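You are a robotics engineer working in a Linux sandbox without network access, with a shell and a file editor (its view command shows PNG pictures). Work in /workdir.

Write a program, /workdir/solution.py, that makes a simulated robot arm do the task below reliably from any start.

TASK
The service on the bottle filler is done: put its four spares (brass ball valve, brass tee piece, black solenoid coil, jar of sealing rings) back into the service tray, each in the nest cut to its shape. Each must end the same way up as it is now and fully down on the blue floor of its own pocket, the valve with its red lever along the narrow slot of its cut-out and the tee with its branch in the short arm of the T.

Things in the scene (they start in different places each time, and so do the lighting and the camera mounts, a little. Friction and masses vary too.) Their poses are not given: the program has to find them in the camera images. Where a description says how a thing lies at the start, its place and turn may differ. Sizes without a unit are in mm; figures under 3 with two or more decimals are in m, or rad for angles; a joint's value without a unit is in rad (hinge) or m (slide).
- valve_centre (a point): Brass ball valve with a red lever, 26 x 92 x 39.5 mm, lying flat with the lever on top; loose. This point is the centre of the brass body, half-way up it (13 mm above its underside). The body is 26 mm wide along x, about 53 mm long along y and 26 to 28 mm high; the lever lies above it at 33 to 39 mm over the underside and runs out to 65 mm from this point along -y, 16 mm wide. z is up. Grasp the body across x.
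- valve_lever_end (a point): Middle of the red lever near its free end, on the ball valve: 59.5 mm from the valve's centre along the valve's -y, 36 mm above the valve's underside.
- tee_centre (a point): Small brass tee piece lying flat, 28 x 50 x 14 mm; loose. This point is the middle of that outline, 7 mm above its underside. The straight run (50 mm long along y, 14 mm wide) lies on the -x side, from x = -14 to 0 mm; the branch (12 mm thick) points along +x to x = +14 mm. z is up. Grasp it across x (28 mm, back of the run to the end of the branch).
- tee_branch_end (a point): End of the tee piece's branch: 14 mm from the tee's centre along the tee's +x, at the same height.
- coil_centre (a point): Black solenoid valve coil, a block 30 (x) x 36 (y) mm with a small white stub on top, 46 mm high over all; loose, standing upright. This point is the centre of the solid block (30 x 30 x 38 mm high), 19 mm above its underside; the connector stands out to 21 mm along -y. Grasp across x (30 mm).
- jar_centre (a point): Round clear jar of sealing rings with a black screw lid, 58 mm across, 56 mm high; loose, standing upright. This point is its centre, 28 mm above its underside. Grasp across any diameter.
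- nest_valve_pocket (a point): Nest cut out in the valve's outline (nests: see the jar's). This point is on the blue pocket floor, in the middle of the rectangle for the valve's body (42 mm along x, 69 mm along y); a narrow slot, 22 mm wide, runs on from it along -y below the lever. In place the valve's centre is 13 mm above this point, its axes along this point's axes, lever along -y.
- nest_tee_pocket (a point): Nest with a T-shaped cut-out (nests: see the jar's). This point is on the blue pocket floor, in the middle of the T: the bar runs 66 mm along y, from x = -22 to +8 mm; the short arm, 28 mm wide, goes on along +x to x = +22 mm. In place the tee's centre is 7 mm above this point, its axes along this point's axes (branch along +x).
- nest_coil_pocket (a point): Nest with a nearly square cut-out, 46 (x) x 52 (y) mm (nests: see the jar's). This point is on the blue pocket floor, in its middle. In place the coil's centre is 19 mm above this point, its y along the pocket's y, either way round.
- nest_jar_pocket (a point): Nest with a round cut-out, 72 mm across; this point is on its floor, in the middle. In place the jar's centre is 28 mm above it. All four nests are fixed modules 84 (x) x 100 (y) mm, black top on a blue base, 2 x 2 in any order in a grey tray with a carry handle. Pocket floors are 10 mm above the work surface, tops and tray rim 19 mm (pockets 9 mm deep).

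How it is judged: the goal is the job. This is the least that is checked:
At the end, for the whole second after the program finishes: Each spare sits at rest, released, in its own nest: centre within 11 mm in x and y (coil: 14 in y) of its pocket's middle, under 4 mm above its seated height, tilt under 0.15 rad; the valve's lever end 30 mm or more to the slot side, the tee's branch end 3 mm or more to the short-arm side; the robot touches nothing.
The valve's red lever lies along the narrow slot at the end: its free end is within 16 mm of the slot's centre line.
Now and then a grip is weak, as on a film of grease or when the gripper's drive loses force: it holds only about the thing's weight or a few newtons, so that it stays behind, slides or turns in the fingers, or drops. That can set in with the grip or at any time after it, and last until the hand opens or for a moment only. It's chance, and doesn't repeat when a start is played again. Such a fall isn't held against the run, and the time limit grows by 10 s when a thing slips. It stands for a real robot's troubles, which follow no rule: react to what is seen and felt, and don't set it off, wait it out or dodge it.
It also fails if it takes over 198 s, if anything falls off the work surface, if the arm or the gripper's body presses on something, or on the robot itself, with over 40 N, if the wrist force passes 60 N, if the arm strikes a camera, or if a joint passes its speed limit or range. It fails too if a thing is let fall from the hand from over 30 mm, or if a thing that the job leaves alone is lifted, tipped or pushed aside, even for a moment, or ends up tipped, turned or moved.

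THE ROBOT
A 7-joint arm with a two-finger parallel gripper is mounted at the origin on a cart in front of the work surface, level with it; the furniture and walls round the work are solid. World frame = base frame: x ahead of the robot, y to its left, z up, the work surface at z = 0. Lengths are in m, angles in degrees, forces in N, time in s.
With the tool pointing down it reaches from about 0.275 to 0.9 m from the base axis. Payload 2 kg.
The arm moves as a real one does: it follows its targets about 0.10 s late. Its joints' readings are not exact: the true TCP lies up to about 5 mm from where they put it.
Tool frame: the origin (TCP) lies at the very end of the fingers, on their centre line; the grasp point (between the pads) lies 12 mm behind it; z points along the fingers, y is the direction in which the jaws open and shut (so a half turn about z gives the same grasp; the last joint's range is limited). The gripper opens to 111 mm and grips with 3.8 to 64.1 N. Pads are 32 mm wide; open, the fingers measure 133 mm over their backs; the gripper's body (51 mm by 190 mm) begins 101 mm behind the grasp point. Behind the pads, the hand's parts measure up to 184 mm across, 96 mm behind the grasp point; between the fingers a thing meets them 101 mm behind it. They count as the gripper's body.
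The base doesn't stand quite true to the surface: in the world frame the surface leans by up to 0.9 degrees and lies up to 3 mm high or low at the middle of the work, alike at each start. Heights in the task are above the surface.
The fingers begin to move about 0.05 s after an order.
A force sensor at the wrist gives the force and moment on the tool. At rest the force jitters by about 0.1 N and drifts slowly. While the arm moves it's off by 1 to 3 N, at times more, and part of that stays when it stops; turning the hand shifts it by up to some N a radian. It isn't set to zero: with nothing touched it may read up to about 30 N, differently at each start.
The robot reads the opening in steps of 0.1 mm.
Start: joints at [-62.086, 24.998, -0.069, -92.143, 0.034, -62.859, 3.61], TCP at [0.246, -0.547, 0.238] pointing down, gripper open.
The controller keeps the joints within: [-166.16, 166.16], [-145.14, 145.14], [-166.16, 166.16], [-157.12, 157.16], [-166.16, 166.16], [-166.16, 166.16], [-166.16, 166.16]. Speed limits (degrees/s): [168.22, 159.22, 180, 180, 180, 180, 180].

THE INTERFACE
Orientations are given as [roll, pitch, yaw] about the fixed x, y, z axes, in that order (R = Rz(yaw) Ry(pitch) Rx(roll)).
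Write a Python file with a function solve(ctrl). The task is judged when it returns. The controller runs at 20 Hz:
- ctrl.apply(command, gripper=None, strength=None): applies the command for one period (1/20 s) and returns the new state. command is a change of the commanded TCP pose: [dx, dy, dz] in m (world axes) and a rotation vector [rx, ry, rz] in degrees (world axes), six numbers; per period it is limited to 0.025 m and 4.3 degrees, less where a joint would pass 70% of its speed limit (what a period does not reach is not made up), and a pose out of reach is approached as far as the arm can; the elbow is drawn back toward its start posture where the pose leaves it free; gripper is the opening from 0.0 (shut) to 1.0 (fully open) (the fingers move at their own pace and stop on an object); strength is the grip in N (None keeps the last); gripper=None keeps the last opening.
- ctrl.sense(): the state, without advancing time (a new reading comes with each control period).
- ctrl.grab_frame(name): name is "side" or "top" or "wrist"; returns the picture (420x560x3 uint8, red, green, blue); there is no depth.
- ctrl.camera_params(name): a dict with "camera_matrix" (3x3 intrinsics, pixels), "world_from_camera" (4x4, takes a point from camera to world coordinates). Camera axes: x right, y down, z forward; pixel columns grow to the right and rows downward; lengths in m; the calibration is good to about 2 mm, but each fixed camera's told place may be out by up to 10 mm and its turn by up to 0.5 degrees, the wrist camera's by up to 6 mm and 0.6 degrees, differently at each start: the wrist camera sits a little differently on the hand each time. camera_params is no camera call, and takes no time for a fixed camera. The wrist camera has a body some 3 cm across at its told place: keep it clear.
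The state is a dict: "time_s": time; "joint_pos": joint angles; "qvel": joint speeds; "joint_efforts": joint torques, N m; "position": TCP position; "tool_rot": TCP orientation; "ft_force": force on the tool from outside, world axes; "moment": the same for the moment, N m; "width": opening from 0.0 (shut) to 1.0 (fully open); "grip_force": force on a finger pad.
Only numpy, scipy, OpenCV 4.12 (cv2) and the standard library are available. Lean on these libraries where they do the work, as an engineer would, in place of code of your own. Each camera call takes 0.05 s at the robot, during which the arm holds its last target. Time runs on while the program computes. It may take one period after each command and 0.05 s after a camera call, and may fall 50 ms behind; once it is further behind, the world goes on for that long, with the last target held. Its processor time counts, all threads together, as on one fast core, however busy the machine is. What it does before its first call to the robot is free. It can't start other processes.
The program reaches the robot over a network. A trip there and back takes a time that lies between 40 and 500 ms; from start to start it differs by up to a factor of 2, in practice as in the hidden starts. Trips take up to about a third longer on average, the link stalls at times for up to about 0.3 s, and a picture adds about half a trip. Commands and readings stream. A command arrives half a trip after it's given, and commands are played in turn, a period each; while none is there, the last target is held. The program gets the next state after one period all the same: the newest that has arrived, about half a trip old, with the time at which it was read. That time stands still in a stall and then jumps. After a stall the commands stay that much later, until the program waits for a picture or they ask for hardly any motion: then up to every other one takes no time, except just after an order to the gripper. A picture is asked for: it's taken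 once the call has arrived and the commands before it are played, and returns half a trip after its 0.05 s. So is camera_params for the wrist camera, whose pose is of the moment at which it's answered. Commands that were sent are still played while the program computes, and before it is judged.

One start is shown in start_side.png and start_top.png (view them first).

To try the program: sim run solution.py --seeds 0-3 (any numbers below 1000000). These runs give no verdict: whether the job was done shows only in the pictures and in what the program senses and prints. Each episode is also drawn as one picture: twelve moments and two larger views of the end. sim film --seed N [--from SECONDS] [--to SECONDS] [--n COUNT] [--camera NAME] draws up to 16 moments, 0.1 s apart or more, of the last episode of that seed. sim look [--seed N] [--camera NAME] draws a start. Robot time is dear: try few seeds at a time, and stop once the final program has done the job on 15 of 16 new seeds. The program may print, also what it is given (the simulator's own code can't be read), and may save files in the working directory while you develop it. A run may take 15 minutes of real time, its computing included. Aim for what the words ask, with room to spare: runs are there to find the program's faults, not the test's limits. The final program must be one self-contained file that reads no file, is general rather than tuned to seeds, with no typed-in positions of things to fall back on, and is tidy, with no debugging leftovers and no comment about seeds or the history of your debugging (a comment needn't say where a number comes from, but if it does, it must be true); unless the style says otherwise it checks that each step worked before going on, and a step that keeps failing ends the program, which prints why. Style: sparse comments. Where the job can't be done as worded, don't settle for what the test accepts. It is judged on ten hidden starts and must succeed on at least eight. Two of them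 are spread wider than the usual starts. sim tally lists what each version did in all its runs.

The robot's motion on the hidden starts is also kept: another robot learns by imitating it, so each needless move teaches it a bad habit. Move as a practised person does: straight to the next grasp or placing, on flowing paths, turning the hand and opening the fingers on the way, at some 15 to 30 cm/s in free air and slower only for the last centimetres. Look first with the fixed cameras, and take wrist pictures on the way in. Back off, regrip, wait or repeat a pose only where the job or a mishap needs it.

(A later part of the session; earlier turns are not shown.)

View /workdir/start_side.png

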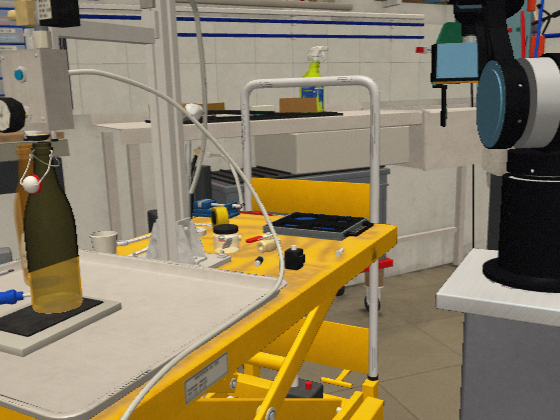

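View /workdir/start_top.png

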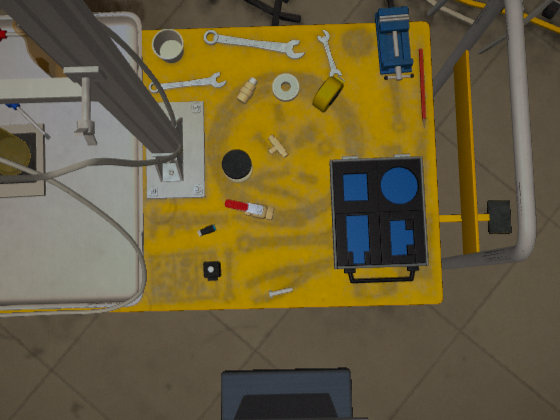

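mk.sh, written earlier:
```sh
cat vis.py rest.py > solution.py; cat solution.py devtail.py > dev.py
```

```bash
cd /workdir && cat mk.sh && wc -l vis.py rest.py && cat -n rest.py
```

```bash
cd /workdir && cat -n vis.py; cat devtail.py; sim tally
```

```text
cat vis.py rest.py > solution.py; cat solution.py devtail.py > dev.py
  457 vis.py
  824 rest.py
 1281 total
     1	
     2	
     3	# ---------------------------------------------------------------- the scene as known
     4	
     5	CELL, CORNER, GRID = 2 * MM, np.array([0.1, -0.6]), (600, 450)
     6	CLUTTER_HEIGHT = 22 * MM
     7	
     8	
     9	def cells(points):
    10	    return (points[..., :2] - CORNER) / CELL
    11	
    12	
    13	def height_at(relief, points):
    14	    index = np.clip(np.round(cells(points)).astype(int), 0, np.array(GRID[::-1]) - 1)
    15	    return relief[index[..., 1], index[..., 0]]
    16	
    17	
    18	def grown(relief, margin):
    19	    size = 2 * round(margin / CELL) + 1
    20	    return cv2.dilate(relief, cv2.getStructuringElement(cv2.MORPH_ELLIPSE, (size, size)))
    21	
    22	
    23	def along_sight(view, pose, dz):
    24	    """The pose moved up by dz along the camera's line of sight."""
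    25	    sight = pose[:3, 3] + 0.015 * pose[:3, 2] - view.pose[:3, 3]
    26	    return shifted(pose, sight * dz / sight[2])
    27	
    28	
    29	class Scene:
    30	    TRAY = box((-90, 90), (-106, 106), (0, 19))
    31	    TRAY_HANDLE = box((-68, 68), (-140, -100), (0, 19))
    32	
    33	    def __init__(self, top):
    34	        region = work_area(top)
    35	        self.tray, self.origins = find_tray(top, region)
    36	        middle = top.on_plane(np.argwhere(region).mean(0)[::-1], 0)[0]
    37	        self.poses = {}
    38	        for name in SPARES:
    39	            self.poses[name], support = find_upright(top, name, middle, region)
    40	            if support < 0.5:
    41	                raise Failure(f"the {name} was not found in the top view")
    42	        self.homes = []
    43	        self.clutter = self.find_clutter(top, region)
    44	
    45	    def find_clutter(self, top, region):
    46	        r, g, b = top.rgb
    47	        olive = (g / r > np.median((g / r)[top.yellow]) + 0.09) & (b < 0.4 * g)
    48	        known = render(top, [("dark", self.TRAY), ("dark", self.TRAY_HANDLE)], self.tray)[0]
    49	        for name, pose in self.poses.items():
    50	            known |= render(top, SPARES[name].parts, pose)[0]
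    51	        known = cv2.dilate(known, np.ones((5, 5), np.uint8))
    52	        other = np.uint8((~top.yellow | olive) & (known == 0) & (region > 0))
    53	        other = cv2.morphologyEx(other, cv2.MORPH_OPEN, np.ones((3, 3), np.uint8))
    54	        return top.on_plane(np.argwhere(other)[:, ::-1], 5 * MM)
    55	
    56	    def anchor(self, tray):
    57	        """Move all that the top camera saw along with the tray, as the wrist camera finds it."""
    58	        change = frame(tray[:3, 3], heading(tray)) @ np.linalg.inv(self.tray)
    59	        self.tray, self.clutter = tray, transform(change, self.clutter)
    60	        for name, pose in self.poses.items():
    61	            self.poses[name] = pose = change @ pose
    62	            pose[2, 3] = self.surface(pose[:3, 3])
    63	        self.homes = [pose[:3, 3] for pose in self.poses.values()]
    64	
    65	    def surface(self, points):
    66	        return self.tray[2, 3] + (points[..., :2] - self.tray[:2, 3]) @ SLOPE
    67	
    68	    def pocket(self, name):
    69	        position = transform(self.tray, np.r_[self.origins[name], 0])
    70	        position[2] = self.surface(position) + FLOOR
    71	        return frame(position, heading(self.tray))
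    72	
    73	    def relief(self, without=None, clutter=True):
    74	        """Map of heights over the work surface."""
    75	        mm = np.zeros(GRID, np.uint8)
    76	        for part in (self.TRAY, self.TRAY_HANDLE):
    77	            paint(mm, cv2.convexHull(np.float32(cells(transform(self.tray, part)))), round(RIM / MM))
    78	        for name, origin in self.origins.items():
    79	            outline = np.array(POCKETS[name][0]) * MM + origin
    80	            paint(mm, cells(transform(self.tray, np.c_[outline, np.zeros(len(outline))])), round(FLOOR / MM))
    81	        if clutter:
    82	            u, v = np.clip(np.round(cells(self.clutter)).astype(int), 0, np.array(GRID[::-1]) - 1).T
    83	            mm[v, u] = round(CLUTTER_HEIGHT / MM)
    84	        parts = [transform(pose, v) for name, pose in self.poses.items() if name != without
    85	                 for _, v in SPARES[name].parts]
    86	        for part in sorted(parts, key=lambda p: p[:, 2].max()):
    87	            top = (part[:, 2] - self.surface(part)).max() / MM
    88	            paint(mm, cv2.convexHull(np.float32(cells(part))), np.clip(top + 1, 0, 255))
    89	        return mm * np.float32(MM)
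    90	
    91	    def gap(self, relief, points):
    92	        """Least height of the points over whatever is below them."""
    93	        return (points[..., 2] - self.surface(points) - height_at(relief, points)).min(-1)
    94	
    95	    def locate(self, view, name, spot):
    96	        """Find a spare that has fallen near the spot, in whatever way it has come to rest."""
    97	        spare, relief, found = SPARES[name], self.relief(without=name, clutter=False), []
    98	        for other, pose in self.poses.items():
    99	            if other != name:
   100	                view.hidden = view.hidden | np.uint8(render(view, SPARES[other].parts, pose)[0] > 0)
   101	        middle = np.r_[spot[:2], self.surface(spot) + FLOOR]
   102	        for pitch, roll in ((0, 0), *spare.lying):
   103	            lying = frame(pitch=pitch, roll=roll)
   104	            lying[2, 3] = -transform(lying, spare.points)[:, 2].min()
   105	            yaws = (0,) if name == "jar" and roll == 0 else range(0, 360, 15)
   106	            hits = search(view, spare.parts, [frame(middle, yaw) @ lying for yaw in yaws], disc(view, middle, 0.13))
   107	            near = [search(view, spare.parts, [pose], disc(view, pose[:3, 3], 0.02)) for _, pose in hits]
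   108	            for _, pose in sorted(sum(near, []), key=lambda h: -h[0])[:8 if name == "coil" else 4]:
   109	                found += self.come_to_rest(view, name, pose, relief)
   110	            if pitch == roll == 0 and found and max(f[0] for f in found) > 0.7:
   111	                break
   112	        score, pose = max(found, key=lambda f: f[0], default=(0, None))
   113	        return pose if score > 0.42 else None
   114	
   115	    def come_to_rest(self, view, name, pose, relief):
   116	        """Scored poses near this one in which the spare stands on something: level, or propped up."""
   117	        points, body, edges, results = SPARES[name].points, SPARES[name].body, spare_edges(name), []
   118	        shrunk = cv2.erode(relief, np.ones((3, 3), np.uint8))
   119	        turn = 0 if name == "jar" and tilt(pose) < 1 else 10
   120	        at_tray = height_at(grown(relief, 40 * MM), pose[:3, 3]) > 0
   121	        unseen = 0.3 if height_at(grown(relief, 10 * MM), pose[:3, 3]) > 0 else 0.8
   122	
   123	        def score(pose):
   124	            votes = agreement(view, edges, pose)
   125	            sunk = max(-self.gap(shrunk, transform(pose, points)) - 2.5 * MM, 0)
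   126	            return votes.sum() / (len(votes) + unseen * (len(edges(view, pose)[0]) - len(votes)) + 5) - 30 * sunk
   127	
   128	        for level in (0, FLOOR, RIM):
   129	            low = transform(pose, body)[:, 2].min() - self.surface(pose[:3, 3])
   130	            flat, _ = fit(view, edges, along_sight(view, pose, level - low), (6, 6, 0, 0, 0, turn))
   131	            placed = transform(flat, body)
   132	            if self.gap(shrunk, placed) > -2.5 * MM and self.gap(relief, placed) < 2.5 * MM:
   133	                results.append((score(flat), flat))
   134	        if at_tray:
   135	            for freedom in ((6, 6, 5, 12, 12, turn), (3, 3, 2, 8, 8, turn), (2, 2, 0, 0, 0, 0)):
   136	                pose, _ = fit(view, edges, pose, freedom)
   137	                for _ in range(3):
   138	                    pose = along_sight(view, pose, -0.7 * self.gap(shrunk, transform(pose, body)))
   139	            results.append((score(pose) - 0.06, pose))
   140	        return results
   141	
   142	    def locate_far(self, top, name):
   143	        for other, pose in self.poses.items():
   144	            if other != name:
   145	                top.hidden |= cv2.dilate(np.uint8(render(top, SPARES[other].parts, pose)[0] > 0), np.ones((9, 9), np.uint8))
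   146	        poses = [frame((*self.tray[:2, 3], 0.01), yaw, pitch, roll) for yaw in range(0, 360, 20)
   147	                 for pitch, roll in ((0, 0), *SPARES[name].lying)]
   148	        return search(top, SPARES[name].parts, poses, work_area(top))[0][1]
   149	
   150	    def order(self, names, start):
   151	        """The order with the least travel and the least lifting over other spares."""
   152	        pockets = {name: self.pocket(name)[:3, 3] for name in names}
   153	
   154	        def effort(sequence):
   155	            places, at, total = {n: p[:3, 3] for n, p in self.poses.items()}, start, 0.0
   156	            for name in sequence:
   157	                a, b = places.pop(name), pockets[name]
   158	                line = np.linspace(a[:2], b[:2], 20)
   159	                tops = [p[2] + SPARES[n].height for n, p in places.items()
   160	                        if np.linalg.norm(line - p[:2], axis=1).min() < 0.075]
   161	                total += np.linalg.norm(a[:2] - at[:2]) + 6 * max(tops + [0.035])
   162	                places[name] = at = b
   163	            return total
   164	        return min(permutations(names), key=effort)
   165	
   166	
   167	# ---------------------------------------------------------------- arm model and planning
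   168	# A hand pose is (x, y, z, yaw, pitch); the pitch leans the hand about the axis of the jaws.
   169	
   170	JOINT_AXES = np.array([(0, 0, 1), (0, 1, 0), (0, 0, 1), (0, -1, 0), (0, 0, 1), (0, -1, 0), (0, 0, 1)], float)
   171	LINKS = np.array([(0, 90, 0), (0, 0, 528.2), (0, -78, 0), (0, 0, 422.2), (0, -50, 0), (0, 0, 355.2), (0, 0, 0)]) * MM
   172	SHOULDER = np.array([0, 0, 0.3076])
   173	POSTURE = np.radians([-62.086, 24.998, -0.069, -92.143, 0.034, -62.859, 3.61])
   174	
   175	# Fixed furniture (low and high corner): filler column, its gusset, the lift table's handle, the robot's base.
   176	FURNITURE = np.array([
   177	    [(0.660, 0.176, 0), (0.730, 0.240, 1.2)], [(0.612, 0.176, 0), (0.662, 0.240, 0.09)],
   178	    [(0.420, -0.381, -0.3), (0.452, -0.349, 0.36)], [(0.420, -0.381, 0.32), (0.850, -0.349, 0.36)],
   179	    [(0.420, -0.381, -0.3), (0.850, -0.349, 0.09)], [(-0.2, -0.16, -0.3), (0.14, 0.2, 0.42)]])
   180	CABLE = np.array([(0.39, 0.255, 0.075), (0.41, 0.243, 0.10), (0.43, 0.235, 0.125), (0.447, 0.233, 0.15),
   181	                  (0.465, 0.235, 0.18), (0.48, 0.24, 0.205), (0.495, 0.25, 0.23), (0.53, 0.28, 0.285)])
   182	ROUND_HANDLE = np.array([0.285, -0.28, 0.2])
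   183	
   184	# Balls (centre in the tool frame, radius) that cover the gripper's body and the camera.
   185	HAND_BALLS = np.array([(0, y, z, 33) for y in (-72, -25, 25, 72) for z in (-128, -165, -200)]
   186	                      + [(75, 12, -197, 30), (45, 12, -210, 28), (0, 0, -270, 40)]) * MM
   187	
   188	FAST, CARRY, LIFT, SLOW = 0.28, 0.22, 0.15, 0.045    # m/s
   189	TURN_RATE, LEAN_RATE = 78.0, 35.0                     # deg/s
   190	PERIOD = 0.05
   191	TIP_CLEARANCE = 3.2 * MM
   192	RELEASE_GAP = 7 * MM
   193	ABOVE_POCKET = 30 * MM
   194	MOST_PITCH = 50.0
   195	
   196	
   197	def tool_frame(q):
   198	    return frame(q[:3], q[3], q[4], 180)
   199	
   200	
   201	def tool_rotations(qs):
   202	    return Rotation.from_euler("yz", qs[:, [4, 3]], degrees=True).as_matrix() * (1, -1, -1)
   203	
   204	
   205	def raised(q, dz):
   206	    return q + (0, 0, dz, 0, 0)
   207	
   208	
   209	def at_height(q, z):
   210	    return raised(q, max(z - q[2], 0))
   211	
   212	
   213	def duration(a, b, speed):
   214	    d = np.abs(b - a)
   215	    return np.max([np.linalg.norm(d[..., :3], axis=-1) / speed, d[..., 3] / TURN_RATE, d[..., 4] / LEAN_RATE], 0)
   216	
   217	
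   218	def forward(joints):
   219	    """For a batch of joint vectors: the end point and axis of each link, and the tool's rotation."""
   220	    turns = Rotation.from_rotvec((joints[:, :, None] * JOINT_AXES).reshape(-1, 3)).as_matrix().reshape(-1, 7, 3, 3)
   221	    rotation, ends, axes = np.eye(3), [np.tile(SHOULDER, (len(joints), 1))], []
   222	    for i in range(7):
   223	        rotation = rotation @ turns[:, i]
   224	        axes.append(rotation @ JOINT_AXES[i])
   225	        ends.append(ends[-1] + rotation @ LINKS[i])
   226	    return np.stack(ends, 1), np.stack(axes, 1), rotation * (-1, -1, 1)
   227	
   228	
   229	def predict_joints(joints, paths):
   230	    """Imitate the controller along a batch of paths, to learn where the elbow and wrist will be."""
   231	    joints, history = np.tile(joints, (len(paths), 1)), []
   232	    for before, goal in zip(paths.swapaxes(0, 1), paths.swapaxes(0, 1)[1:]):
   233	        pull = 1 - 0.963 ** (duration(before, goal, 0.17)[:, None] / PERIOD)
   234	        wish = pull * (POSTURE - joints) * (0, 1, 1, 1, 1, 1, 0)
   235	        wanted = tool_rotations(goal)
   236	        for _ in range(2):
   237	            ends, axes, rotation = forward(joints)
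   238	            jacobian = np.concatenate([np.cross(axes, ends[:, 7:] - ends[:, :7]), axes], 2).swapaxes(1, 2)
   239	            error = np.c_[goal[:, :3] - ends[:, 7], Rotation.from_matrix(wanted @ rotation.swapaxes(1, 2)).as_rotvec()]
   240	            inverse = np.linalg.solve(jacobian @ jacobian.swapaxes(1, 2) + 1e-5 * np.eye(6), jacobian).swapaxes(1, 2)
   241	            free = np.eye(7) - inverse @ jacobian
   242	            joints = joints + (inverse @ error[..., None] + free @ wish[..., None])[..., 0]
   243	            excess = joints[:, 6:] - np.clip(joints[:, 6:], -2.85, 2.85)
   244	            joints = joints - free[:, :, 6] * np.clip(excess / (free[:, 6, 6:] + 0.02), -2, 2)
   245	            wish = 0 * wish
   246	        history.append(joints)
   247	    return np.stack(history, 1)
   248	
   249	
   250	def path_risk(scene, relief, joints, paths):
   251	    """For each path, a cost (in seconds) for coming near furniture, things, joint limits or a straight wrist."""
   252	    history = predict_joints(joints, paths)
   253	    ends, axes, rotation = forward(history.reshape(-1, 7))
   254	    hand = ends[:, 7:] + HAND_BALLS[:, :3] @ rotation.swapaxes(1, 2)
   255	    housing = ends[:, 5:6] - axes[:, 5:6] * np.array([0, 0.045, 0.085])[:, None]
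   256	    forearm = ends[:, 4:5] - axes[:, 4:5] * np.array([0.08, 0.16])[:, None]
   257	    centres = np.concatenate([hand, housing, forearm], 1)
   258	    radii = np.r_[HAND_BALLS[:, 3], [0.045] * 5]
   259	    outside = np.maximum(FURNITURE[:, 0] - centres[:, :, None], centres[:, :, None] - FURNITURE[:, 1]).clip(0)
   260	    clear = (np.sqrt((outside ** 2).sum(3).min(2)) - radii).min(1)
< truncated lines 265-560 >
...f.q)
   557	        error = np.linalg.inv(tool_frame(self.q)) @ self.tool
   558	        if np.linalg.norm(error[:3, 3]) > 4 * MM or Rotation.from_matrix(error[:3, :3]).magnitude() > 0.03:
   559	            self.resync()
   560	        return View(image, self.matrix, self.tool @ self.mount, self.tool, self.width)
   561	
   562	    def resync(self):
   563	        """The controller drops what a period does not reach: carry on from where the arm really is."""
   564	        for _ in range(10):
   565	            self.step(self.q)
   566	        _, pitch, yaw = self.state["tool_rot"]
   567	        self.q = np.r_[self.state["position"], self.q[3] + wrap(yaw - self.q[3]), pitch]
   568	        roll = Rotation.from_matrix(tool_frame(self.q)[:3, :3] @ self.tool[:3, :3].T).as_rotvec(degrees=True)
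   569	        for _ in range(5):
   570	            self.state = self.ctrl.apply(np.r_[0, 0, 0, roll / 5])
   571	
   572	    def top_view(self):
   573	        camera = self.ctrl.camera_params("top")
   574	        return View(self.ctrl.grab_frame("top"), np.array(camera["camera_matrix"]), np.array(camera["world_from_camera"]))
   575	
   576	    def close(self):
   577	        """Shut the fingers and wait until they have stopped."""
   578	        start, last = self.width, self.state
   579	        self.step(self.q, 0.0)
   580	        for _ in range(40):
   581	            self.step(self.q)
   582	            if self.state["time_s"] - last["time_s"] > 0.04:
   583	                still = abs(self.state["width"] - last["width"]) * STROKE < 0.3 * MM
   584	                if still and self.width < start - 2 * MM:
   585	                    break
   586	                last = self.state
   587	
   588	    def open(self, opening):
   589	        for order in (opening, None, None, None):
   590	            self.step(self.q, order)
   591	
   592	
   593	# ---------------------------------------------------------------- the job
   594	
   595	class Job:
   596	    def __init__(self, ctrl):
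   597	        self.arm = Arm(ctrl)
   598	        self.scene = Scene(self.arm.top_view())
   599	        self.todo = list(SPARES)
   600	
   601	    def run(self):
   602	        self.come_in()
   603	        attempts = dict.fromkeys(SPARES, 0)
   604	        while self.todo:
   605	            planner, plan = self.choose()
   606	            attempts[plan.name] += 1
   607	            if attempts[plan.name] > ATTEMPTS:
   608	                raise Failure(f"the {plan.name} is still not in its nest after {ATTEMPTS} tries")
   609	            trouble = self.transfer(planner, plan)
   610	            if trouble:
   611	                print(f"{plan.name}: {trouble}")
   612	                self.find_again(plan.name)
   613	            if self.seated(plan.name, self.scene.poses[plan.name]):
   614	                self.todo.remove(plan.name)
   615	                print(f"{plan.name}: in its nest")
   616	            if not self.todo and max(attempts.values()) > 1:
   617	                self.review()
   618	        self.withdraw()
   619	
   620	    def choose(self, lead=()):
   621	        plans = []
   622	        for name in self.scene.order(self.todo, lead[-1] if lead else self.arm.q[:3]):
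   623	            planner = Planner(self.scene, name)
   624	            plan = planner.best(self.arm.q, self.arm.joints, lead)
   625	            if plan is not None and plan.cost < WORST_PLAN:
   626	                plans.append((planner, plan))
   627	                if plan.cost < 11:
   628	                    break
   629	        if not plans:
   630	            raise Failure(f"no safe grasp for: {', '.join(self.todo)}")
   631	        return min(plans, key=lambda p: p[1].cost)
   632	
   633	    def tray_view_point(self):
   634	        x, y = self.scene.tray[:2, 3]
   635	        return np.array([x - 0.04, max(y + 0.04, -0.12), 0.16])
   636	
   637	    def come_in(self):
   638	        """Round the handle toward the first spare; a picture over the tray gives the true heights."""
   639	        arm, scene = self.arm, self.scene
   640	        lead = (ROUND_HANDLE, self.tray_view_point())
   641	        _, plan = self.choose(lead)
   642	        if not arm.move([(q, FAST) for q in lead_in(arm.q, lead, plan.hover(scene.poses[plan.name]))]):
   643	            raise Failure("bumped into something on the way in")
   644	        view, edges = arm.look(), tray_edges(scene.origins)
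   645	        starts = [leaning(shifted(scene.tray, (x * MM, y * MM, 3 * MM))) for x, y in ((0, 0), (12, 12), (-12, 12), (12, -12), (-12, -12))]
   646	        for start in starts:
   647	            tray, support = fit(view, edges, start, (15, 15, 5, 0.5, 0.5, 2), reaches=(16, 10, 5, 3, 2))
   648	            if support > 0.7:
   649	                return scene.anchor(frame(tray[:3, 3], heading(tray)))
   650	        raise Failure("the wrist camera does not find the tray")
   651	
   652	    def transfer(self, planner, plan):
   653	        """One try at moving a spare. If that leaves its whereabouts in doubt, returns why."""
   654	        arm, scene, name = self.arm, self.scene, plan.name
   655	        up, over, hover = planner.approach(arm.q, plan.hover(scene.poses[name]), plan.opening)
   656	        if not arm.move([(up, LIFT), (over, FAST), (hover, LIFT)], plan.opening):
   657	            return "bumped on the way to it"
   658	        pose = self.confirm(arm.look(), name)
   659	        if pose is None:
   660	            return "not where it was expected"
   661	        q, held = plan.grasp(pose)
   662	        scene.poses[name] = pose
   663	        if abs(q[3] - plan.yaw) > 20 or np.linalg.norm(plan.hover(pose)[:2] - hover[:2]) > 15 * MM:
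   664	            return None    # seen well now, but it needs a new plan
   665	        lined_up = drawn_back(q, 0.65 * hover[2] + 0.35 * q[2])
   666	        if not arm.move([(lined_up, LIFT), (drawn_back(q, q[2] + 10 * MM), LIFT), (q, SLOW)]):
   667	            return "bumped going down to it"
   668	        arm.close()
   669	        if not -6 * MM < arm.width - plan.grip.width < 8 * MM:
   670	            arm.open(plan.opening)
   671	            return "the fingers did not close on it properly"
   672	
   673	        for _ in range(4):
   674	            up, over, above = planner.carry(plan, arm.q, held)
   675	            arrived = arm.move([(up, LIFT), (over, CARRY), (above, 0.1)], holding=arm.width)
   676	            last_felt = (arm.tool if arm.slipped_at is None else arm.slipped_at) @ held
   677	            if arm.width > 4 * MM:
   678	                view = arm.look()
   679	            if arm.width <= 4 * MM:
   680	                scene.poses[name] = last_felt
   681	                return "slipped out of the fingers"
   682	            held = self.in_hand(view, name, held)
   683	            if arrived:
   684	                self.refine_tray(view, name, held)
   685	                q = plan.release(scene, held)
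   686	                if np.linalg.norm(q[:2] - arm.q[:2]) < 15 * MM and np.abs(q[3:] - arm.q[3:]).max() < 15:
   687	                    break
   688	        else:
   689	            raise Failure(f"the {name} keeps moving in the fingers")
   690	
   691	        lined_up = at_height(q, 0.4 * q[2] + 0.6 * arm.q[2])
   692	        arm.move([(lined_up, 0.08), (q, SLOW)])
   693	        arm.open(plan.release_opening)
   694	        if plan.stand is not None:
   695	            scene.poses[name] = plan.stand
   696	            return "stood up again on the work surface"
   697	        pose, support = fit(arm.look(), spare_edges(name), self.dropped(name, tool_frame(q) @ held), (4, 4, 0, 0, 0, 6))
   698	        scene.poses[name] = pose
   699	        if support < 0.5 or not self.seated(name, pose):
   700	            return "not seen to be seated"
   701	
   702	    def dropped(self, name, pose):
   703	        return frame(np.r_[pose[:2, 3], self.scene.pocket(name)[2, 3]], heading(pose))
   704	
   705	    def confirm(self, view, name):
   706	        """The spare's exact pose, from the hover picture."""
   707	        expected = self.scene.poses[name]
   708	        if tilt(expected) > 1:
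   709	            pose, support = fit(view, spare_edges(name), expected, (5, 5, 0, 3, 3, 6))
   710	            return pose if support > 0.4 else None
   711	        pose, support = fit(view, spare_edges(name), expected, (5, 5, 0, 0, 0, 0 if name == "jar" else 6))
   712	        if support < 0.6:
   713	            pose, support = find_upright(view, name, expected[:3, 3], disc(view, expected[:3, 3], 0.03))
   714	        elif name == "coil" and support < 0.9:
   715	            pose, support = settle_coil(view, pose)
   716	        return pose if support > 0.55 else None
   717	
   718	    def in_hand(self, view, name, held):
   719	        """The spare's pose in the hand: it can slide between the pads and turn about the jaws' axis."""
   720	        spare, edges, axes = SPARES[name], spare_edges(name), view.tool[:3, :3]
   721	        pose, support = fit(view, edges, view.tool @ held, (1.5, 1, 3, 0, 1.5, 0), axes, reaches=(4, 3, 2, 2))
   722	        if support < 0.65:
   723	            pivot = transform(view.tool @ held, np.array([0, 0, spare.middle]))
   724	            guesses = []
   725	            for drop, turn in product(np.arange(0, spare.height, 5 * MM), range(-90, 91, 10)):
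   726	                guess = frame(pivot - (0, 0, drop))
   727	                guess[:3, :3] = Rotation.from_rotvec(axes[:, 1] * turn, degrees=True).as_matrix()
   728	                guess = guess @ frame(-pivot) @ view.tool @ held
   729	                strength = find_steps(view, edges, guess, 4)[3]
   730	                guesses.append((np.minimum(strength, 0.4).sum() / (len(strength) + 20), guess))
   731	            for _, guess in sorted(guesses, key=lambda g: -g[0])[:8]:
   732	                guess, found = fit(view, edges, guess, (4, 1, 4, 0, 8, 0), axes, reaches=(6, 4, 3, 2))
   733	                if found > max(support + 0.05, 0.5):
   734	                    pose, support = guess, found
   735	        # Distance is the least certain thing in a picture, and a spare does not slide upward.
   736	        middle = np.array([0, 0, spare.middle])
   737	        ceiling = transform(view.tool @ held, middle)[2] + 0.5 * MM
   738	        if transform(pose, middle)[2] > ceiling:
   739	            pose = along_sight(view, pose, ceiling - transform(pose, middle)[2])
   740	        return np.linalg.inv(view.tool) @ pose
   741	
   742	    def refine_tray(self, view, name, held):
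   743	        scene = self.scene
   744	        covers = [(name, view.tool @ held)] + [(n, p) for n, p in scene.poses.items() if n != name]
   745	        tray, support = fit(view, tray_edges(scene.origins, covers), leaning(scene.tray), (2, 2, 2, 0, 0, 0.5), reaches=(5, 3, 2))
   746	        if support > 0.6:
   747	            scene.tray = shifted(scene.tray, (tray - scene.tray)[:3, 3] * (0.5, 0.5, 0))
   748	
   749	    def seated(self, name, pose):
   750	        """Level, at the height of the floor and within the walls of its own pocket."""
   751	        inside = np.linalg.inv(self.scene.pocket(name)) @ pose
   752	        points = transform(inside, SPARES[name].points)
   753	        outline = np.float32(POCKETS[name][0])
   754	        low = points[points[:, 2] < points[:, 2].min() + RIM - FLOOR, :2] / MM
   755	        overlap = -min(cv2.pointPolygonTest(outline, tuple(p), True) for p in low.tolist())
   756	        right_way = name not in ("valve", "tee") or abs(heading(inside)) < 12
   757	        return tilt(inside) < 6 and abs(inside[2, 3]) < 3.5 * MM and overlap < 1.0 and right_way
   758	
   759	    def look_at(self, spot):
   760	        """Open the hand high over a spot and take a picture."""
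   761	        arm, scene = self.arm, self.scene
   762	        wide = grown(scene.relief(), 14 * MM)
   763	        up = drawn_back(arm.q, max(cruise_height(scene, wide, arm.q, arm.q, hand_outline(STROKE)) + 20 * MM, 0.085))
   764	        goals, costs = [], []
   765	        for turn, dx, dy in product((0, -45, 45), (0, -0.05, 0.05), (0, -0.05)):
   766	            yaw = arm.q[3] + turn
   767	            goals.append(np.r_[spot[:2] + (dx, dy) - 0.03 * frame(yaw=yaw)[:2, 0], 0.11, yaw, 0])
   768	            costs.append(abs(turn) / 45 + 20 * np.hypot(dx, dy))
   769	        paths = np.array([np.vstack([arm.q, np.linspace(up, goal, 10)]) for goal in goals])
   770	        goal = goals[np.argmin(costs + path_risk(scene, wide, arm.joints, paths))]
   771	        arm.move([(up, LIFT), (goal, FAST)], STROKE)
   772	        return arm.look()
   773	
   774	    def find_again(self, name):
   775	        scene = self.scene
   776	        spot = scene.poses[name][:3, 3]
   777	        for _ in range(3):
   778	            view = self.look_at(spot)
   779	            pose = scene.locate(view, name, spot)
   780	            if pose is None:
   781	                top = self.clear_top_view()
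   782	                pose = scene.locate_far(top, name)
   783	            elif np.linalg.norm(pose[:2, 3] - spot[:2]) < 0.09:
   784	                scene.poses[name] = pose
   785	                return
   786	            spot = pose[:3, 3]
   787	        raise Failure(f"the {name} is lost")
   788	
   789	    def clear_top_view(self):
   790	        arm = self.arm
   791	        aside = np.r_[ROUND_HANDLE, np.clip(arm.q[3], -150, 70), 0]
   792	        arm.move([(np.r_[0.45, -0.08, 0.16, (arm.q[3] + aside[3]) / 2, 0], FAST), (aside, FAST)])
   793	        top = arm.top_view()
   794	        arm.move([(np.r_[0.45, -0.08, 0.16, aside[3:]], FAST)])
   795	        return top
   796	
   797	    def review(self):
   798	        """A fall onto the tray may have knocked the others: look at them again."""
   799	        view = self.look_at(self.scene.tray[:3, 3])
   800	        for name, pose in self.scene.poses.items():
   801	            pose, support = fit(view, spare_edges(name), pose, (4, 4, 0, 0, 0, 6))
   802	            if support < 0.6 or not self.seated(name, pose):
   803	                self.find_again(name)
   804	                if not self.seated(name, self.scene.poses[name]):
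   805	                    self.todo.append(name)
   806	
   807	    def withdraw(self):
   808	        wide = grown(self.scene.relief(), 14 * MM)
   809	        z = cruise_height(self.scene, wide, self.arm.q, self.arm.q, hand_outline(self.arm.width)) + 30 * MM
   810	        self.arm.move([(drawn_back(self.arm.q, z), LIFT)])
   811	
   812	
   813	def leaning(pose):
   814	    """The pose tipped by the lean of the work surface."""
   815	    tipped = pose.copy()
   816	    tipped[:3, :3] = Rotation.from_rotvec([SLOPE[1], -SLOPE[0], 0]).as_matrix() @ pose[:3, :3]
   817	    return tipped
   818	
   819	
   820	def solve(ctrl):
   821	    try:
   822	        Job(ctrl).run()
   823	    except Failure as reason:
   824	        print(f"stopped: {reason}")
```

```text
     1	"""Put the four spares of the bottle filler back into their nests in the service tray."""
     2	from dataclasses import dataclass
     3	from functools import cached_property
     4	from itertools import permutations, product
     5	
     6	import cv2
     7	import numpy as np
     8	from scipy.optimize import least_squares
     9	from scipy.spatial import ConvexHull
    10	from scipy.spatial.transform import Rotation
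    11	
    12	cv2.setNumThreads(1)
    13	MM = 1e-3
    14	
    15	
    16	class Failure(Exception):
    17	    pass
    18	
    19	
    20	# ---------------------------------------------------------------- geometry
    21	
    22	def frame(position=(0, 0, 0), yaw=0.0, pitch=0.0, roll=0.0):
    23	    pose = np.eye(4)
    24	    pose[:3, :3] = Rotation.from_euler("xyz", [roll, pitch, yaw], degrees=True).as_matrix()
    25	    pose[:3, 3] = position
    26	    return pose
    27	
    28	
    29	def transform(pose, points):
    30	    return points @ pose[:3, :3].T + pose[:3, 3]
    31	
    32	
    33	def shifted(pose, offset):
    34	    return frame(offset) @ pose
    35	
    36	
    37	def heading(pose):
    38	    """Yaw, taken from the y axis so that a pitch does not affect it."""
    39	    return np.degrees(np.arctan2(-pose[0, 1], pose[1, 1]))
    40	
    41	
    42	def tilt(pose):
    43	    return np.degrees(np.arccos(np.clip(pose[2, 2], -1, 1)))
    44	
    45	
    46	def wrap(angle):
    47	    return (angle + 180) % 360 - 180
    48	
    49	
    50	def ramp(x, zero, one):
    51	    return np.clip((x - zero) / (one - zero), 0, 1)
    52	
    53	
    54	def box(xs, ys, zs):
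    55	    return np.array([(x, y, z) for x in xs for y in ys for z in zs]) * MM
    56	
    57	
    58	def rod(axis, centre, radius, ends, sides=16, phase=0.0):
    59	    a = 2 * np.pi * (np.arange(sides) + phase) / sides
    60	    ring = np.c_[np.cos(a), np.sin(a)] * radius + centre
    61	    return np.vstack([np.insert(ring, axis, end, axis=1) for end in ends]) * MM
    62	
    63	
    64	def circle(radius, sides):
    65	    return rod(2, (0, 0), radius, (0,), sides)[:, :2] / MM
    66	
    67	
    68	# ---------------------------------------------------------------- shapes
    69	
    70	@dataclass
    71	class Grip:
    72	    turn: float              # of the jaws from the spare's x axis
    73	    width: float
    74	    centre: tuple = (0, 0)
    75	    cost: float = 0.0
    76	    extra: float = 0.0       # more opening, to pass what stands out
    77	    righting: bool = False   # only for standing a fallen spare up on the work surface
    78	
    79	
    80	@dataclass
    81	class Spare:
    82	    parts: list              # (material, convex vertices); origin under the centre, on the underside
    83	    middle: float            # height of the body's centre
    84	    tips: tuple              # usual and greatest height of the fingertips over the underside
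    85	    grips: list
    86	    turns: tuple = (0,)      # turns about z that suit the pocket equally
    87	    lying: tuple = ()        # (pitch, roll) of the ways it can lie after a fall
    88	    aim: tuple = (0, 0)      # where in the pocket it is let go
    89	
    90	    @cached_property
    91	    def points(self):
    92	        """Points along the edges of all parts, about 4 mm apart."""
    93	        lines = [v[s[[i, i - 1]]] for _, v in self.parts for s in ConvexHull(v).simplices for i in range(3)]
    94	        points = np.vstack([np.linspace(a, b, 2 + int(np.linalg.norm(b - a) / (4 * MM))) for a, b in lines])
    95	        return points[np.unique(np.round(points / (3 * MM)), axis=0, return_index=True)[1]]
    96	
    97	    @cached_property
    98	    def body(self):
    99	        return self.points[self.points[:, 2] < 2 * self.middle + 3 * MM]
   100	
   101	    @cached_property
   102	    def height(self):
   103	        return self.points[:, 2].max()
   104	
   105	
   106	SPARES = {
   107	    "valve": Spare(
   108	        [("brass", np.vstack([rod(1, (0, 12.3), 13.3, (-6.5, 6.5)), rod(1, (0, 12.3), 11.5, (-15.5, 15.5))])),
   109	         ("brass", rod(1, (0, 12.3), 14, (16, 27), 6, 0.5)), ("brass", rod(1, (0, 12.3), 14, (-26.5, -16), 6, 0.5)),
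   110	         ("brass", rod(2, (0, 0), 6, (25, 33.5), 8)), ("white", rod(2, (0, 0), 4.5, (36.5, 39.5), 6)),
   111	         ("white", box((-8.7, 8.7), (-25, 7.5), (33.7, 36.5))), ("red", box((-7.2, 7.2), (-63.7, -22.5), (33.5, 39)))],
   112	        13 * MM, (7.5 * MM, 13 * MM), [Grip(0, 26 * MM), Grip(90, 53 * MM, righting=True)],
   113	        lying=((90, 0), (-90, 0), (55, 0), (-55, 0))),
   114	    # The tee's run falls first when it is let go, which swings it toward the branch.
   115	    "tee": Spare(
   116	        [("brass", box((-13.5, -0.5), (-16.5, 16.5), (0.3, 13.5))), ("brass", rod(1, (-7, 7), 6.7, (-24.5, 24.5))),
   117	         ("brass", rod(0, (0, 7), 6, (-1, 14)))],
   118	        7 * MM, (5.5 * MM, 10 * MM), [Grip(0, 28 * MM), Grip(90, 50 * MM, (-6 * MM, 0), 3.0)], aim=(-1.5 * MM, 0)),
   119	    "coil": Spare(
   120	        [("dark", box((-14.5, 14.5), (-13.9, 13.9), (0, 37.3))), ("dark", box((-8.8, 8.8), (-20.8, -13), (11.5, 27))),
   121	         ("white", rod(2, (0, 0), 5.5, (37.3, 46.5)))],
   122	        19 * MM, (14 * MM, 27 * MM), [Grip(0, 30 * MM), Grip(90, 30 * MM, cost=5.0, extra=8 * MM)],
   123	        turns=(0, 180), lying=((90, 0), (-90, 0), (0, 90), (0, -90))),
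   124	    "jar": Spare(
   125	        [("clear", rod(2, (0, 0), 27.5, (0, 45), 24)),
   126	         ("dark", np.vstack([rod(2, (0, 0), 28, (46, 54), 24), rod(2, (0, 0), 26, (56,), 24)]))],
   127	        28 * MM, (22 * MM, 40 * MM), [Grip(turn, 57 * MM) for turn in range(0, 180, 15)],
   128	        turns=tuple(range(0, 360, 30)), lying=((0, 90),)),
   129	}
   130	
   131	# Outline (counter-clockwise, mm) of each pocket, and its origin's shift along y in the module.
   132	POCKETS = {
   133	    "valve": ([(21, -34.5), (21, 34.5), (-21, 34.5), (-21, -34.5),
   134	               (-11, -34.5), (-11, -57.5), (11, -57.5), (11, -34.5)], 10.8),
   135	    "tee": ([(-22, -33), (8, -33), (8, -14), (22, -14), (22, 14), (8, 14), (8, 33), (-22, 33)], 0),
   136	    "coil": ([(-23, -26), (23, -26), (23, 26), (-23, 26)], 0),
   137	    "jar": (circle(36, 32), 0),
   138	}
   139	MODULE = np.array([84, 100]) * MM
   140	FLOOR, RIM = 10 * MM, 19 * MM
   141	SLOPE = np.array([0.014, 0.004])    # lean of the work surface in the base frame
   142	
   143	STROKE, PAD, FINGER = 111 * MM, 16 * MM, 11 * MM
   144	
   145	# Outlines of the open hand in the tool frame (mm), dark side to the right as the camera sees it.
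   146	HAND_LINES = np.array([
   147	    [(14, 65.5, -7), (14, 67.3, -92.7)], [(14, -68.2, -91.9), (14, -66.1, -3.3)],
   148	    [(14, 60.4, 1.8), (14, 64.2, 1.8)], [(14, -63.9, 2.2), (14, -59.6, 2.2)],
   149	    [(20.1, 63.2, -105.5), (20.1, 87, -105.3)], [(20.1, -73.7, -105), (20.1, -61.8, -105.1)],
   150	    [(25, -22.9, -121.4), (25, 33, -121.5)], [(25.5, 73.9, -129.5), (25.5, -52.6, -129.2)],
   151	    [(11.2, -59.2, -59.3), (-6.6, -59.2, -59.3)], [(-6.6, 58.6, -59.3), (11, 58.7, -59.3)]]) * MM
   152	
   153	
   154	def hand_parts(opening):
   155	    half = opening / 2 / MM
   156	    parts = [box((-26, 26), (-95, 95), (-135, -121))]
   157	    for s in (-1, 1):
   158	        parts.append(box((-15, 15), (s * half, s * (half + 11)), (-106, 2)))
   159	        parts.append(box((-20, 20), (s * half, s * (half + 40)), (-120, -105)))
   160	    return parts
   161	
   162	
   163	# ---------------------------------------------------------------- pictures
   164	
   165	class View:
   166	    """A picture with its camera. For the wrist camera, also the tool pose and the hand's mask."""
   167	
   168	    def __init__(self, image, matrix, pose, tool=None, opening=None):
   169	        self.rgb = cv2.split(image.astype(np.float32) + 4)
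   170	        self.matrix, self.pose, self.tool = matrix, pose, tool
   171	        self.hidden = np.ones(image.shape[:2], np.uint8)
   172	        self.hidden[3:-3, 3:-3] = 0
   173	        if tool is not None:
   174	            for part in hand_parts(opening):
   175	                paint(self.hidden, cv2.convexHull(self.project(transform(tool, part))), 1)
   176	            self.hidden = cv2.dilate(self.hidden, np.ones((3, 3), np.uint8))
   177	
   178	    def project(self, points):
   179	        local = (points - self.pose[:3, 3]) @ self.pose[:3, :3]
   180	        pixels = local @ self.matrix.T
   181	        return (pixels[:, :2] / np.maximum(pixels[:, 2:], 0.01)).astype(np.float32)
   182	
   183	    def on_plane(self, pixels, z):
   184	        pixels = np.atleast_2d(pixels)
   185	        rays = np.c_[pixels, np.ones(len(pixels))] @ np.linalg.inv(self.matrix).T @ self.pose[:3, :3].T
   186	        return self.pose[:3, 3] + rays * (z - self.pose[2, 3]) / rays[:, 2:]
   187	
   188	    @cached_property
   189	    def yellow(self):
   190	        r, g, b = self.rgb
   191	        return (b < 0.68 * g) & (g > 0.66 * r) & (g < 0.95 * r) & (r > 70)
   192	
   193	    @cached_property
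   194	    def level(self):
   195	        sample = self.rgb[0][::4, ::4][self.yellow[::4, ::4]]
   196	        return float(np.median(sample)) if sample.size > 200 else 200.0
   197	
   198	    @cached_property
   199	    def blue(self):
   200	        return np.maximum(self.rgb[2] - self.rgb[0], 0) / (0.4 * self.level)
   201	
   202	    @cached_property
   203	    def red(self):
   204	        r, g, _ = self.rgb
   205	        return ramp(g / r, 0.7, 0.3)
   206	
   207	    @cached_property
   208	    def dark(self):
   209	        r, _, b = self.rgb
   210	        return ramp(np.maximum(r, b) / self.level, 0.7, 0.3)
   211	
   212	    @cached_property
   213	    def white(self):
   214	        r, _, b = self.rgb
   215	        return ramp(np.minimum(r, b) / self.level, 0.3, 0.6) * ramp(b / r, 0.75, 0.98) * ramp(b / r, 1.6, 1.3)
   216	
   217	    @cached_property
   218	    def brass(self):
   219	        r, g, b = self.rgb
   220	        return (ramp(b / g, 0.45, 0.72) * ramp(b / r, 0.97, 0.84) * ramp(g / r, 0.76, 0.87)
   221	                * ramp(r / self.level, 0.3, 0.48))
   222	
   223	    @cached_property
   224	    def clear(self):
   225	        r, _, b = self.rgb
   226	        return ramp(np.minimum(r, b) / self.level, 0.15, 0.75) * 1.5
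   227	
   228	    @cached_property
   229	    def shade(self):
   230	        return -np.log(sum(self.rgb) / 3 + 11)
   231	
   232	
   233	def paint(canvas, polygon, value):
   234	    cv2.fillPoly(canvas, [np.round(polygon.reshape(-1, 2) * 16).astype(np.int32)], int(value), shift=4)
   235	
   236	
   237	def lookup(image, pixels, interpolation=cv2.INTER_NEAREST):
   238	    return cv2.remap(image, pixels.astype(np.float32).reshape(len(pixels), -1, 2), None, interpolation,
   239	                     borderMode=cv2.BORDER_REPLICATE).reshape(pixels.shape[:-1])
   240	
   241	
   242	def along_lines(view, starts, ends, spacing=2.5):
   243	    """Points along 3-D lines, their image normals (to the left of the line) and their line's index."""
   244	    span = view.project(ends) - view.project(starts)
   245	    length = np.linalg.norm(span, axis=1) + 1e-6
   246	    counts = np.minimum(np.round(length / spacing), 40).astype(int)
   247	    index = np.repeat(np.arange(len(starts)), counts)
   248	    share = (np.arange(len(index)) - (np.cumsum(counts) - counts)[index] + 0.5) / counts[index]
   249	    points = starts[index] + share[:, None] * (ends - starts)[index]
   250	    return points, (span[:, ::-1] * (1, -1) / length[:, None])[index], index
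   251	
   252	
   253	MATERIALS = ("brass", "white", "red", "dark", "clear", "blue")
   254	
   255	
   256	def render(view, parts, pose):
   257	    """Label picture of a model (0 for none, else 1 + material index) and the outline of each part."""
   258	    labels, outlines = np.zeros_like(view.hidden), []
   259	    placed = [(m, transform(pose, v)) for m, v in parts]
   260	    for material, vertices in sorted(placed, key=lambda p: p[1][:, 2].mean()):
   261	        pixels = view.project(vertices)
   262	        hull = slice(None) if material == "blue" else cv2.convexHull(pixels, returnPoints=False).ravel()
   263	        paint(labels, pixels[hull], MATERIALS.index(material) + 1)
   264	        outlines.append((material, vertices[hull]))
   265	    return labels, outlines
   266	
   267	
   268	def spare_edges(name):
   269	    def edges(view, pose):
   270	        labels, outlines = render(view, SPARES[name].parts, pose)
   271	        codes = np.concatenate([[MATERIALS.index(m) + 1] * len(v) for m, v in outlines])
   272	        points, normals, index = along_lines(view, np.vstack([v for _, v in outlines]),
   273	                                             np.vstack([np.roll(v, -1, 0) for _, v in outlines]))
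   274	        pixels, codes = view.project(points), codes[index]
   275	        beyond = lookup(labels, pixels + 1.8 * normals)
   276	        keep = (lookup(labels, pixels - 1.6 * normals) == codes) & (beyond != codes)
   277	        return points[keep], normals[keep], np.array(MATERIALS)[codes[keep] - 1]
   278	    return edges
   279	
   280	
   281	def tray_edges(origins, covers=()):
   282	    """The blue ends at the floor where a pocket's wall faces the camera, and at the rim elsewhere."""
   283	    outlines = [np.array(POCKETS[name][0]) * MM + origin for name, origin in origins.items()]
   284	    a, b = np.vstack(outlines), np.vstack([np.roll(o, -1, 0) for o in outlines])
   285	    outward = (b - a)[:, ::-1] * (1, -1)
   286	
   287	    def edges(view, pose):
   288	        eye = transform(np.linalg.inv(pose), view.pose[:3, 3])[:2]
   289	        z = np.where(((eye - a) * outward).sum(1) < 0, FLOOR, RIM)
   290	        points, normals, _ = along_lines(view, transform(pose, np.c_[b, z]), transform(pose, np.c_[a, z]), 4)
   291	        keep = np.ones(len(points), bool)
   292	        for name, spare_pose in covers:
   293	            cover = cv2.dilate(render(view, SPARES[name].parts, spare_pose)[0], np.ones((7, 7), np.uint8))
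   294	            keep &= lookup(cover, view.project(points)) == 0
   295	        return points[keep], normals[keep], np.full(keep.sum(), "blue")
   296	    return edges
   297	
   298	
   299	def find_steps(view, edges, pose, reach):
   300	    """For each visible model edge point, the distance to the picture's edge and that edge's strength."""
   301	    points, normals, materials = edges(view, pose)
   302	    offsets = np.arange(-reach - 1, reach + 1.01, 0.5)
   303	    profile = np.zeros((len(points), len(offsets)), np.float32)
   304	    visible, faint = np.zeros((2, len(points)), bool)
   305	    if len(points):
   306	        probes = view.project(points)[:, None] + offsets[:, None] * normals[:, None]
   307	        masked = lookup(view.hidden, probes) > 0
   308	        visible = ~masked[:, np.abs(offsets) <= 1].any(1)
   309	        for material in set(materials):
   310	            rows = materials == material
   311	            profile[rows] = lookup(getattr(view, material), probes[rows], cv2.INTER_LINEAR)
   312	        # Black on black counts only where a shaded face stands out.
   313	        faint = (materials == "dark") & (np.where(masked, 1, profile).min(1) > 0.6)
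   314	        profile = np.where(masked, np.nan, np.where(faint[:, None], lookup(view.shade, probes, cv2.INTER_LINEAR), profile))
   315	    fall = np.nan_to_num(profile[:, :-2] - profile[:, 2:]).clip(0)
   316	    visible &= ~faint | (fall.max(1) > 0.2)
   317	    fall = fall[visible]
   318	    offsets = offsets[1:-1]
   319	    peak = (fall * (1 - 0.4 * np.abs(offsets) / reach)).argmax(1)
   320	    near = fall * (np.abs(offsets - offsets[peak][:, None]) <= 1.5)
   321	    distance = near @ offsets / (near.sum(1) + 1e-6)
   322	    return points[visible], normals[visible], distance, near.max(1)
   323	
   324	
   325	def fit(view, edges, pose, freedom, axes=np.eye(3), reaches=(8, 5, 3, 2)):
   326	    """Pull a model's edges onto the picture's. freedom: expected error along (mm) and about (deg) axes.
   327	
   328	    Returns the pose and the share of the visible edge points that the picture bears out.
   329	    """
   330	    scale = np.r_[np.multiply(freedom[:3], MM), np.radians(freedom[3:])]
   331	    total = np.zeros(7)
   332	    for reach in reaches:
   333	        points, normals, distance, strength = find_steps(view, edges, pose, reach)
   334	        weight = ramp(strength, 0.08, 0.35)
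   335	        if weight.sum() < 6:
   336	            return pose, 0.0
   337	        motions = [np.broadcast_to(a, points.shape) for a in axes.T]
   338	        motions += [np.cross(a, points - pose[:3, 3]) for a in axes.T]
   339	        pixels = view.project(points)
   340	        jacobian = np.stack([((view.project(points + m * MM) - pixels) * normals).sum(1) / MM for m in motions], 1)
   341	        # The seventh unknown is glare, which swells or shrinks all outlines alike.
   342	        a = np.vstack([np.c_[jacobian * scale, np.full(len(points), 0.3)] * weight[:, None], 0.7 * np.eye(7)])
   343	        b = np.r_[distance * weight, -0.7 * total]
   344	        step = least_squares(lambda x: a @ x - b, np.zeros(7), lambda x: a.copy(), loss="soft_l1",
   345	                             f_scale=0.15 * reach, max_nfev=8).x[:6]
   346	        total[:6] += step
   347	        pose = shifted(pose, axes @ (step * scale)[:3])
   348	        pose[:3, :3] = Rotation.from_rotvec(axes @ (step * scale)[3:]).as_matrix() @ pose[:3, :3]
   349	    votes = agreement(view, edges, pose)
   350	    return pose, float(votes.mean()) if len(votes) >= 15 else 0.0
   351	
   352	
   353	def agreement(view, edges, pose):
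   354	    _, _, distance, strength = find_steps(view, edges, pose, 2)
   355	    return ramp(strength, 0.08, 0.25) * ramp(np.abs(distance), 1.6, 0.6)
   356	
   357	
   358	def search(view, parts, poses, region):
   359	    """Slide each pose level over the region (a mask); returns (score, best place) for each, best first."""
   360	    x, y, w, h = cv2.boundingRect(region)
   361	    found = []
   362	    for pose in poses:
   363	        labels, _ = render(view, parts, pose)
   364	        centre = np.round(view.project(pose[None, :3, 3])[0]).astype(int)
   365	        half = int(np.abs(view.project(transform(pose, np.vstack([v for _, v in parts]))) - centre).max()) + 6
   366	        labels = cv2.warpAffine(labels, np.float32([[1, 0, half - centre[0]], [0, 1, half - centre[1]]]),
   367	                                (2 * half + 1,) * 2, flags=cv2.INTER_NEAREST)
   368	        scores = []
   369	        for material in {m for m, _ in parts} - {"clear"}:
   370	            inside = np.uint8(labels == MATERIALS.index(material) + 1)
   371	            if inside.sum() < 8:
   372	                continue
   373	            ring = cv2.dilate(inside, np.ones((7, 7), np.uint8)) - inside
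   374	            seen = np.minimum(getattr(view, material), 1) * (1 - view.hidden)
   375	            window = np.pad(seen, half)[y:y + h + 2 * half, x:x + w + 2 * half]
   376	            scores.append(cv2.matchTemplate(window, np.float32(inside / inside.sum() - ring / ring.sum()), cv2.TM_CCORR))
   377	        if scores:
   378	            _, score, _, (u, v) = cv2.minMaxLoc(np.mean(scores, 0), region[y:y + h, x:x + w])
   379	            before, after = view.on_plane([centre, (x + u, y + v)], pose[2, 3])
   380	            found.append((score, shifted(pose, after - before)))
   381	    return sorted(found, key=lambda f: -f[0])
   382	
   383	
   384	def disc(view, centre, radius):
   385	    region = np.zeros_like(view.hidden)
   386	    paint(region, view.project(centre + np.c_[circle(radius / MM, 16) * MM, np.zeros(16)]), 1)
   387	    return region
   388	
   389	
   390	def calibrate_mount(image, matrix, mount):
   391	    """The wrist camera's true place on the hand, from where the open fingers appear."""
   392	    view = View(image, matrix, np.eye(4))
   393	    lines = transform(np.linalg.inv(mount), HAND_LINES)
   394	
   395	    def edges(view, pose):
   396	        points, normals, _ = along_lines(view, transform(pose, lines[:, 0]), transform(pose, lines[:, 1]), 1.5)
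   397	        return points, normals, np.full(len(points), "shade")
   398	
   399	    points, normals, _ = edges(view, np.eye(4))
   400	    shifts = np.mgrid[-8:8.1:1.5, -8:8.1:1, -6:6.1:3].reshape(3, -1).T * MM
   401	    pixels = view.project((points + shifts[:, None]).reshape(-1, 3)).reshape(len(shifts), -1, 2)
   402	    contrast = lookup(view.shade, pixels - 3 * normals) - lookup(view.shade, pixels + 3 * normals)
   403	    start = frame(shifts[contrast.clip(0, 0.8).sum(1).argmax()])
   404	    pose, support = fit(view, edges, start, (4, 4, 4, 0.4, 0.4, 0.4), reaches=(5, 3, 2, 2))
   405	    if support < 0.7:
   406	        raise Failure("the wrist camera does not see the fingers where they should be")
   407	    return mount @ np.linalg.inv(pose)
   408	
   409	
   410	def work_area(view):
   411	    contours, _ = cv2.findContours(cv2.morphologyEx(np.uint8(view.yellow), cv2.MORPH_OPEN, np.ones((9, 9), np.uint8)),
   412	                                   cv2.RETR_EXTERNAL, cv2.CHAIN_APPROX_SIMPLE)
   413	    if not contours:
   414	        raise Failure("the work surface is not in view")
   415	    region = np.zeros_like(view.hidden)
   416	    paint(region, cv2.convexHull(max(contours, key=cv2.contourArea)), 1)
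   417	    return region
   418	
   419	
   420	def find_tray(view, region):
   421	    """The tray's pose, and each pocket's origin in it."""
   422	    def best(name, yaws, near, region):
   423	        outline = np.array(POCKETS[name][0])
   424	        parts = [("blue", np.c_[outline * MM, np.full(len(outline), FLOOR)])]
   425	        return search(view, parts, [frame(near, yaw) for yaw in yaws], region)[0][1]
   426	
   427	    middle = view.on_plane(np.argwhere(region).mean(0)[::-1], 0)[0]
   428	    jar = best("jar", [0], middle, region)
   429	    around = disc(view, jar[:3, 3], 0.16)
   430	    valve = best("valve", range(0, 360, 10), jar[:3, 3], around)
   431	    places = {name: best(name, [heading(valve)], jar[:3, 3], around)[:3, 3] for name in ("tee", "coil")}
   432	    places.update(jar=jar[:3, 3], valve=transform(valve, np.array([0, -POCKETS["valve"][1] * MM, 0])))
   433	    pose = frame(np.mean(list(places.values()), 0), heading(valve))
   434	    cells = {name: np.sign(transform(np.linalg.inv(pose), p)[:2]) for name, p in places.items()}
   435	    origins = {name: cell * MODULE / 2 + (0, POCKETS[name][1] * MM) for name, cell in cells.items()}
   436	    pose, support = fit(view, tray_edges(origins), pose, (5, 5, 0, 0, 0, 5), reaches=(6, 4, 2, 2))
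   437	    if len({tuple(c) for c in cells.values()}) < 4 or support < 0.5:
   438	        raise Failure("the tray's four nests were not found")
   439	    return pose, origins
   440	
   441	
   442	def find_upright(view, name, centre, region):
   443	    """The best level pose of a spare at the height of centre within the region, and its support."""
   444	    poses = [frame(centre, yaw) for yaw in range(0, 360, {"jar": 360, "coil": 10}.get(name, 15))]
   445	    results = []
   446	    for score, pose in search(view, SPARES[name].parts, poses, region)[:6]:
   447	        pose, support = fit(view, spare_edges(name), pose, (5, 5, 0, 0, 0, 12), reaches=(4, 3, 2, 2))
   448	        results.append((support + score, pose, support))
   449	    _, pose, support = max(results, key=lambda r: r[0], default=(0, poses[0], 0.0))
   450	    return settle_coil(view, pose) if name == "coil" else (pose, support)
   451	
   452	
   453	def settle_coil(view, pose):
   454	    """The coil is square but for its connector: try that on each side."""
   455	    fits = [fit(view, spare_edges("coil"), pose @ frame(yaw=turn), (3, 3, 0, 0, 0, 8), reaches=(3, 2, 2))
   456	            for turn in (0, 90, 180, 270)]
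   457	    return max(fits, key=lambda f: agreement(view, spare_edges("coil"), f[0]).sum() * f[1])


import pickle, time, traceback
INJECT = {}
_fit, _solve, _LOG = fit, solve, dict(states=[], frames=[], fits=[], notes=[])
def fit(view, edges, pose, freedom, *a, **k):
    r = _fit(view, edges, pose, freedom, *a, **k)
    if view.tool is not None:
        p, n, d, s = find_steps(view, edges, r[0], 2) if False else (0,) * 4
        import sys
        _LOG['fits'].append((len(_LOG['frames']) - 1, sys._getframe(1).f_code.co_name, edges.__closure__[0].cell_contents if len(edges.__closure__) == 1 else 'tray', view.pose, view.tool, pose, r[0], r[1]))
    return r
_best = Planner.best
def _b(self, *a):
    t = time.process_time(); p = _best(self, *a)
    if p: _LOG['notes'].append((len(_LOG['frames']), 'plan %s turn %d yaw %.0f pitch %.0f place %.0f cost %.1f open %.1f slide %.0f lift %.1f (%.2fs)' % (p.name, p.grip.turn, p.yaw, p.pitch, p.place_yaw, p.cost, p.opening * 1e3, p.slide * 1e3, p.lift * 1e3, time.process_time() - t)))
    return p
Planner.best = _b
class _Proxy:
    def __init__(s, c): s.c = c
    def apply(s, cmd, **k):
        if k.get('gripper') == 0.0: s.n = getattr(s, 'n', 0) + 1; s.d = 0.0; s.armed = True
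        if getattr(s, 'armed', False):
            s.d += np.linalg.norm(cmd[:3])
            if k.get('gripper'): s.armed = False
            elif s.n in INJECT and s.d > INJECT[s.n]:
                s.armed = False; s.t = 0; k = dict(gripper=s.c.sense()['width'] + 0.05); print('inject drop', s.n)
        elif getattr(s, 't', 99) < 5:
            s.t += 1
            if s.t == 4: k = dict(gripper=0.0)
        r = s.c.apply(cmd, **k); _LOG['states'].append((np.array(cmd), k, r, len(_LOG['frames']))); return r
    def sense(s): return s.c.sense()
    def camera_params(s, n):
        r = s.c.camera_params(n); _LOG['cam_' + n] = r; return r
    def grab_frame(s, n):
        r = s.c.grab_frame(n); _LOG['frames'].append((n, r, s.c.sense(), len(_LOG['states']))); return r
def solve(ctrl):
    try: _solve(_Proxy(ctrl))
    except Exception: print(traceback.format_exc())
    f = ctrl.sense()
    tag = '%d' % abs(_LOG['cam_top']['world_from_camera'][0][3] * 1e6)
    print('log', tag); pickle.dump(_LOG, open('d/run_%s.pkl' % tag, 'wb'))
version 1, probe.py: 2 runs, on seeds 0-1; peak wrist force 0 N, highest fall 0 mm, largest shift of a thing to be left alone 0 mm
version 2, survey.py: 1 runs, on seeds 0; peak wrist force 44 N, highest fall 0 mm, largest shift of a thing to be left alone 0 mm
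version 3, survey2.py: 1 runs, on seeds 2; peak wrist force 2 N, highest fall 0 mm, largest shift of a thing to be left alone 0 mm
version 4, dev.py: 2 runs, on seeds 0-1; peak wrist force 17 N, highest fall 2 mm, largest shift of a thing to be left alone 0 mm
version 5, dev.py: 4 runs, on seeds 2-5; peak wrist force 20 N, highest fall 2 mm, largest shift of a thing to be left alone 0 mm
version 6, inj.py: 3 runs, on seeds 6-8; peak wrist force 12 N, highest fall 57 mm, largest shift of a thing to be left alone 8 mm
version 7, inj.py: 3 runs, on seeds 6-8; peak wrist force 18 N, highest fall 32 mm, largest shift of a thing to be left alone 7 mm
The program as it stands hasn't run.
```

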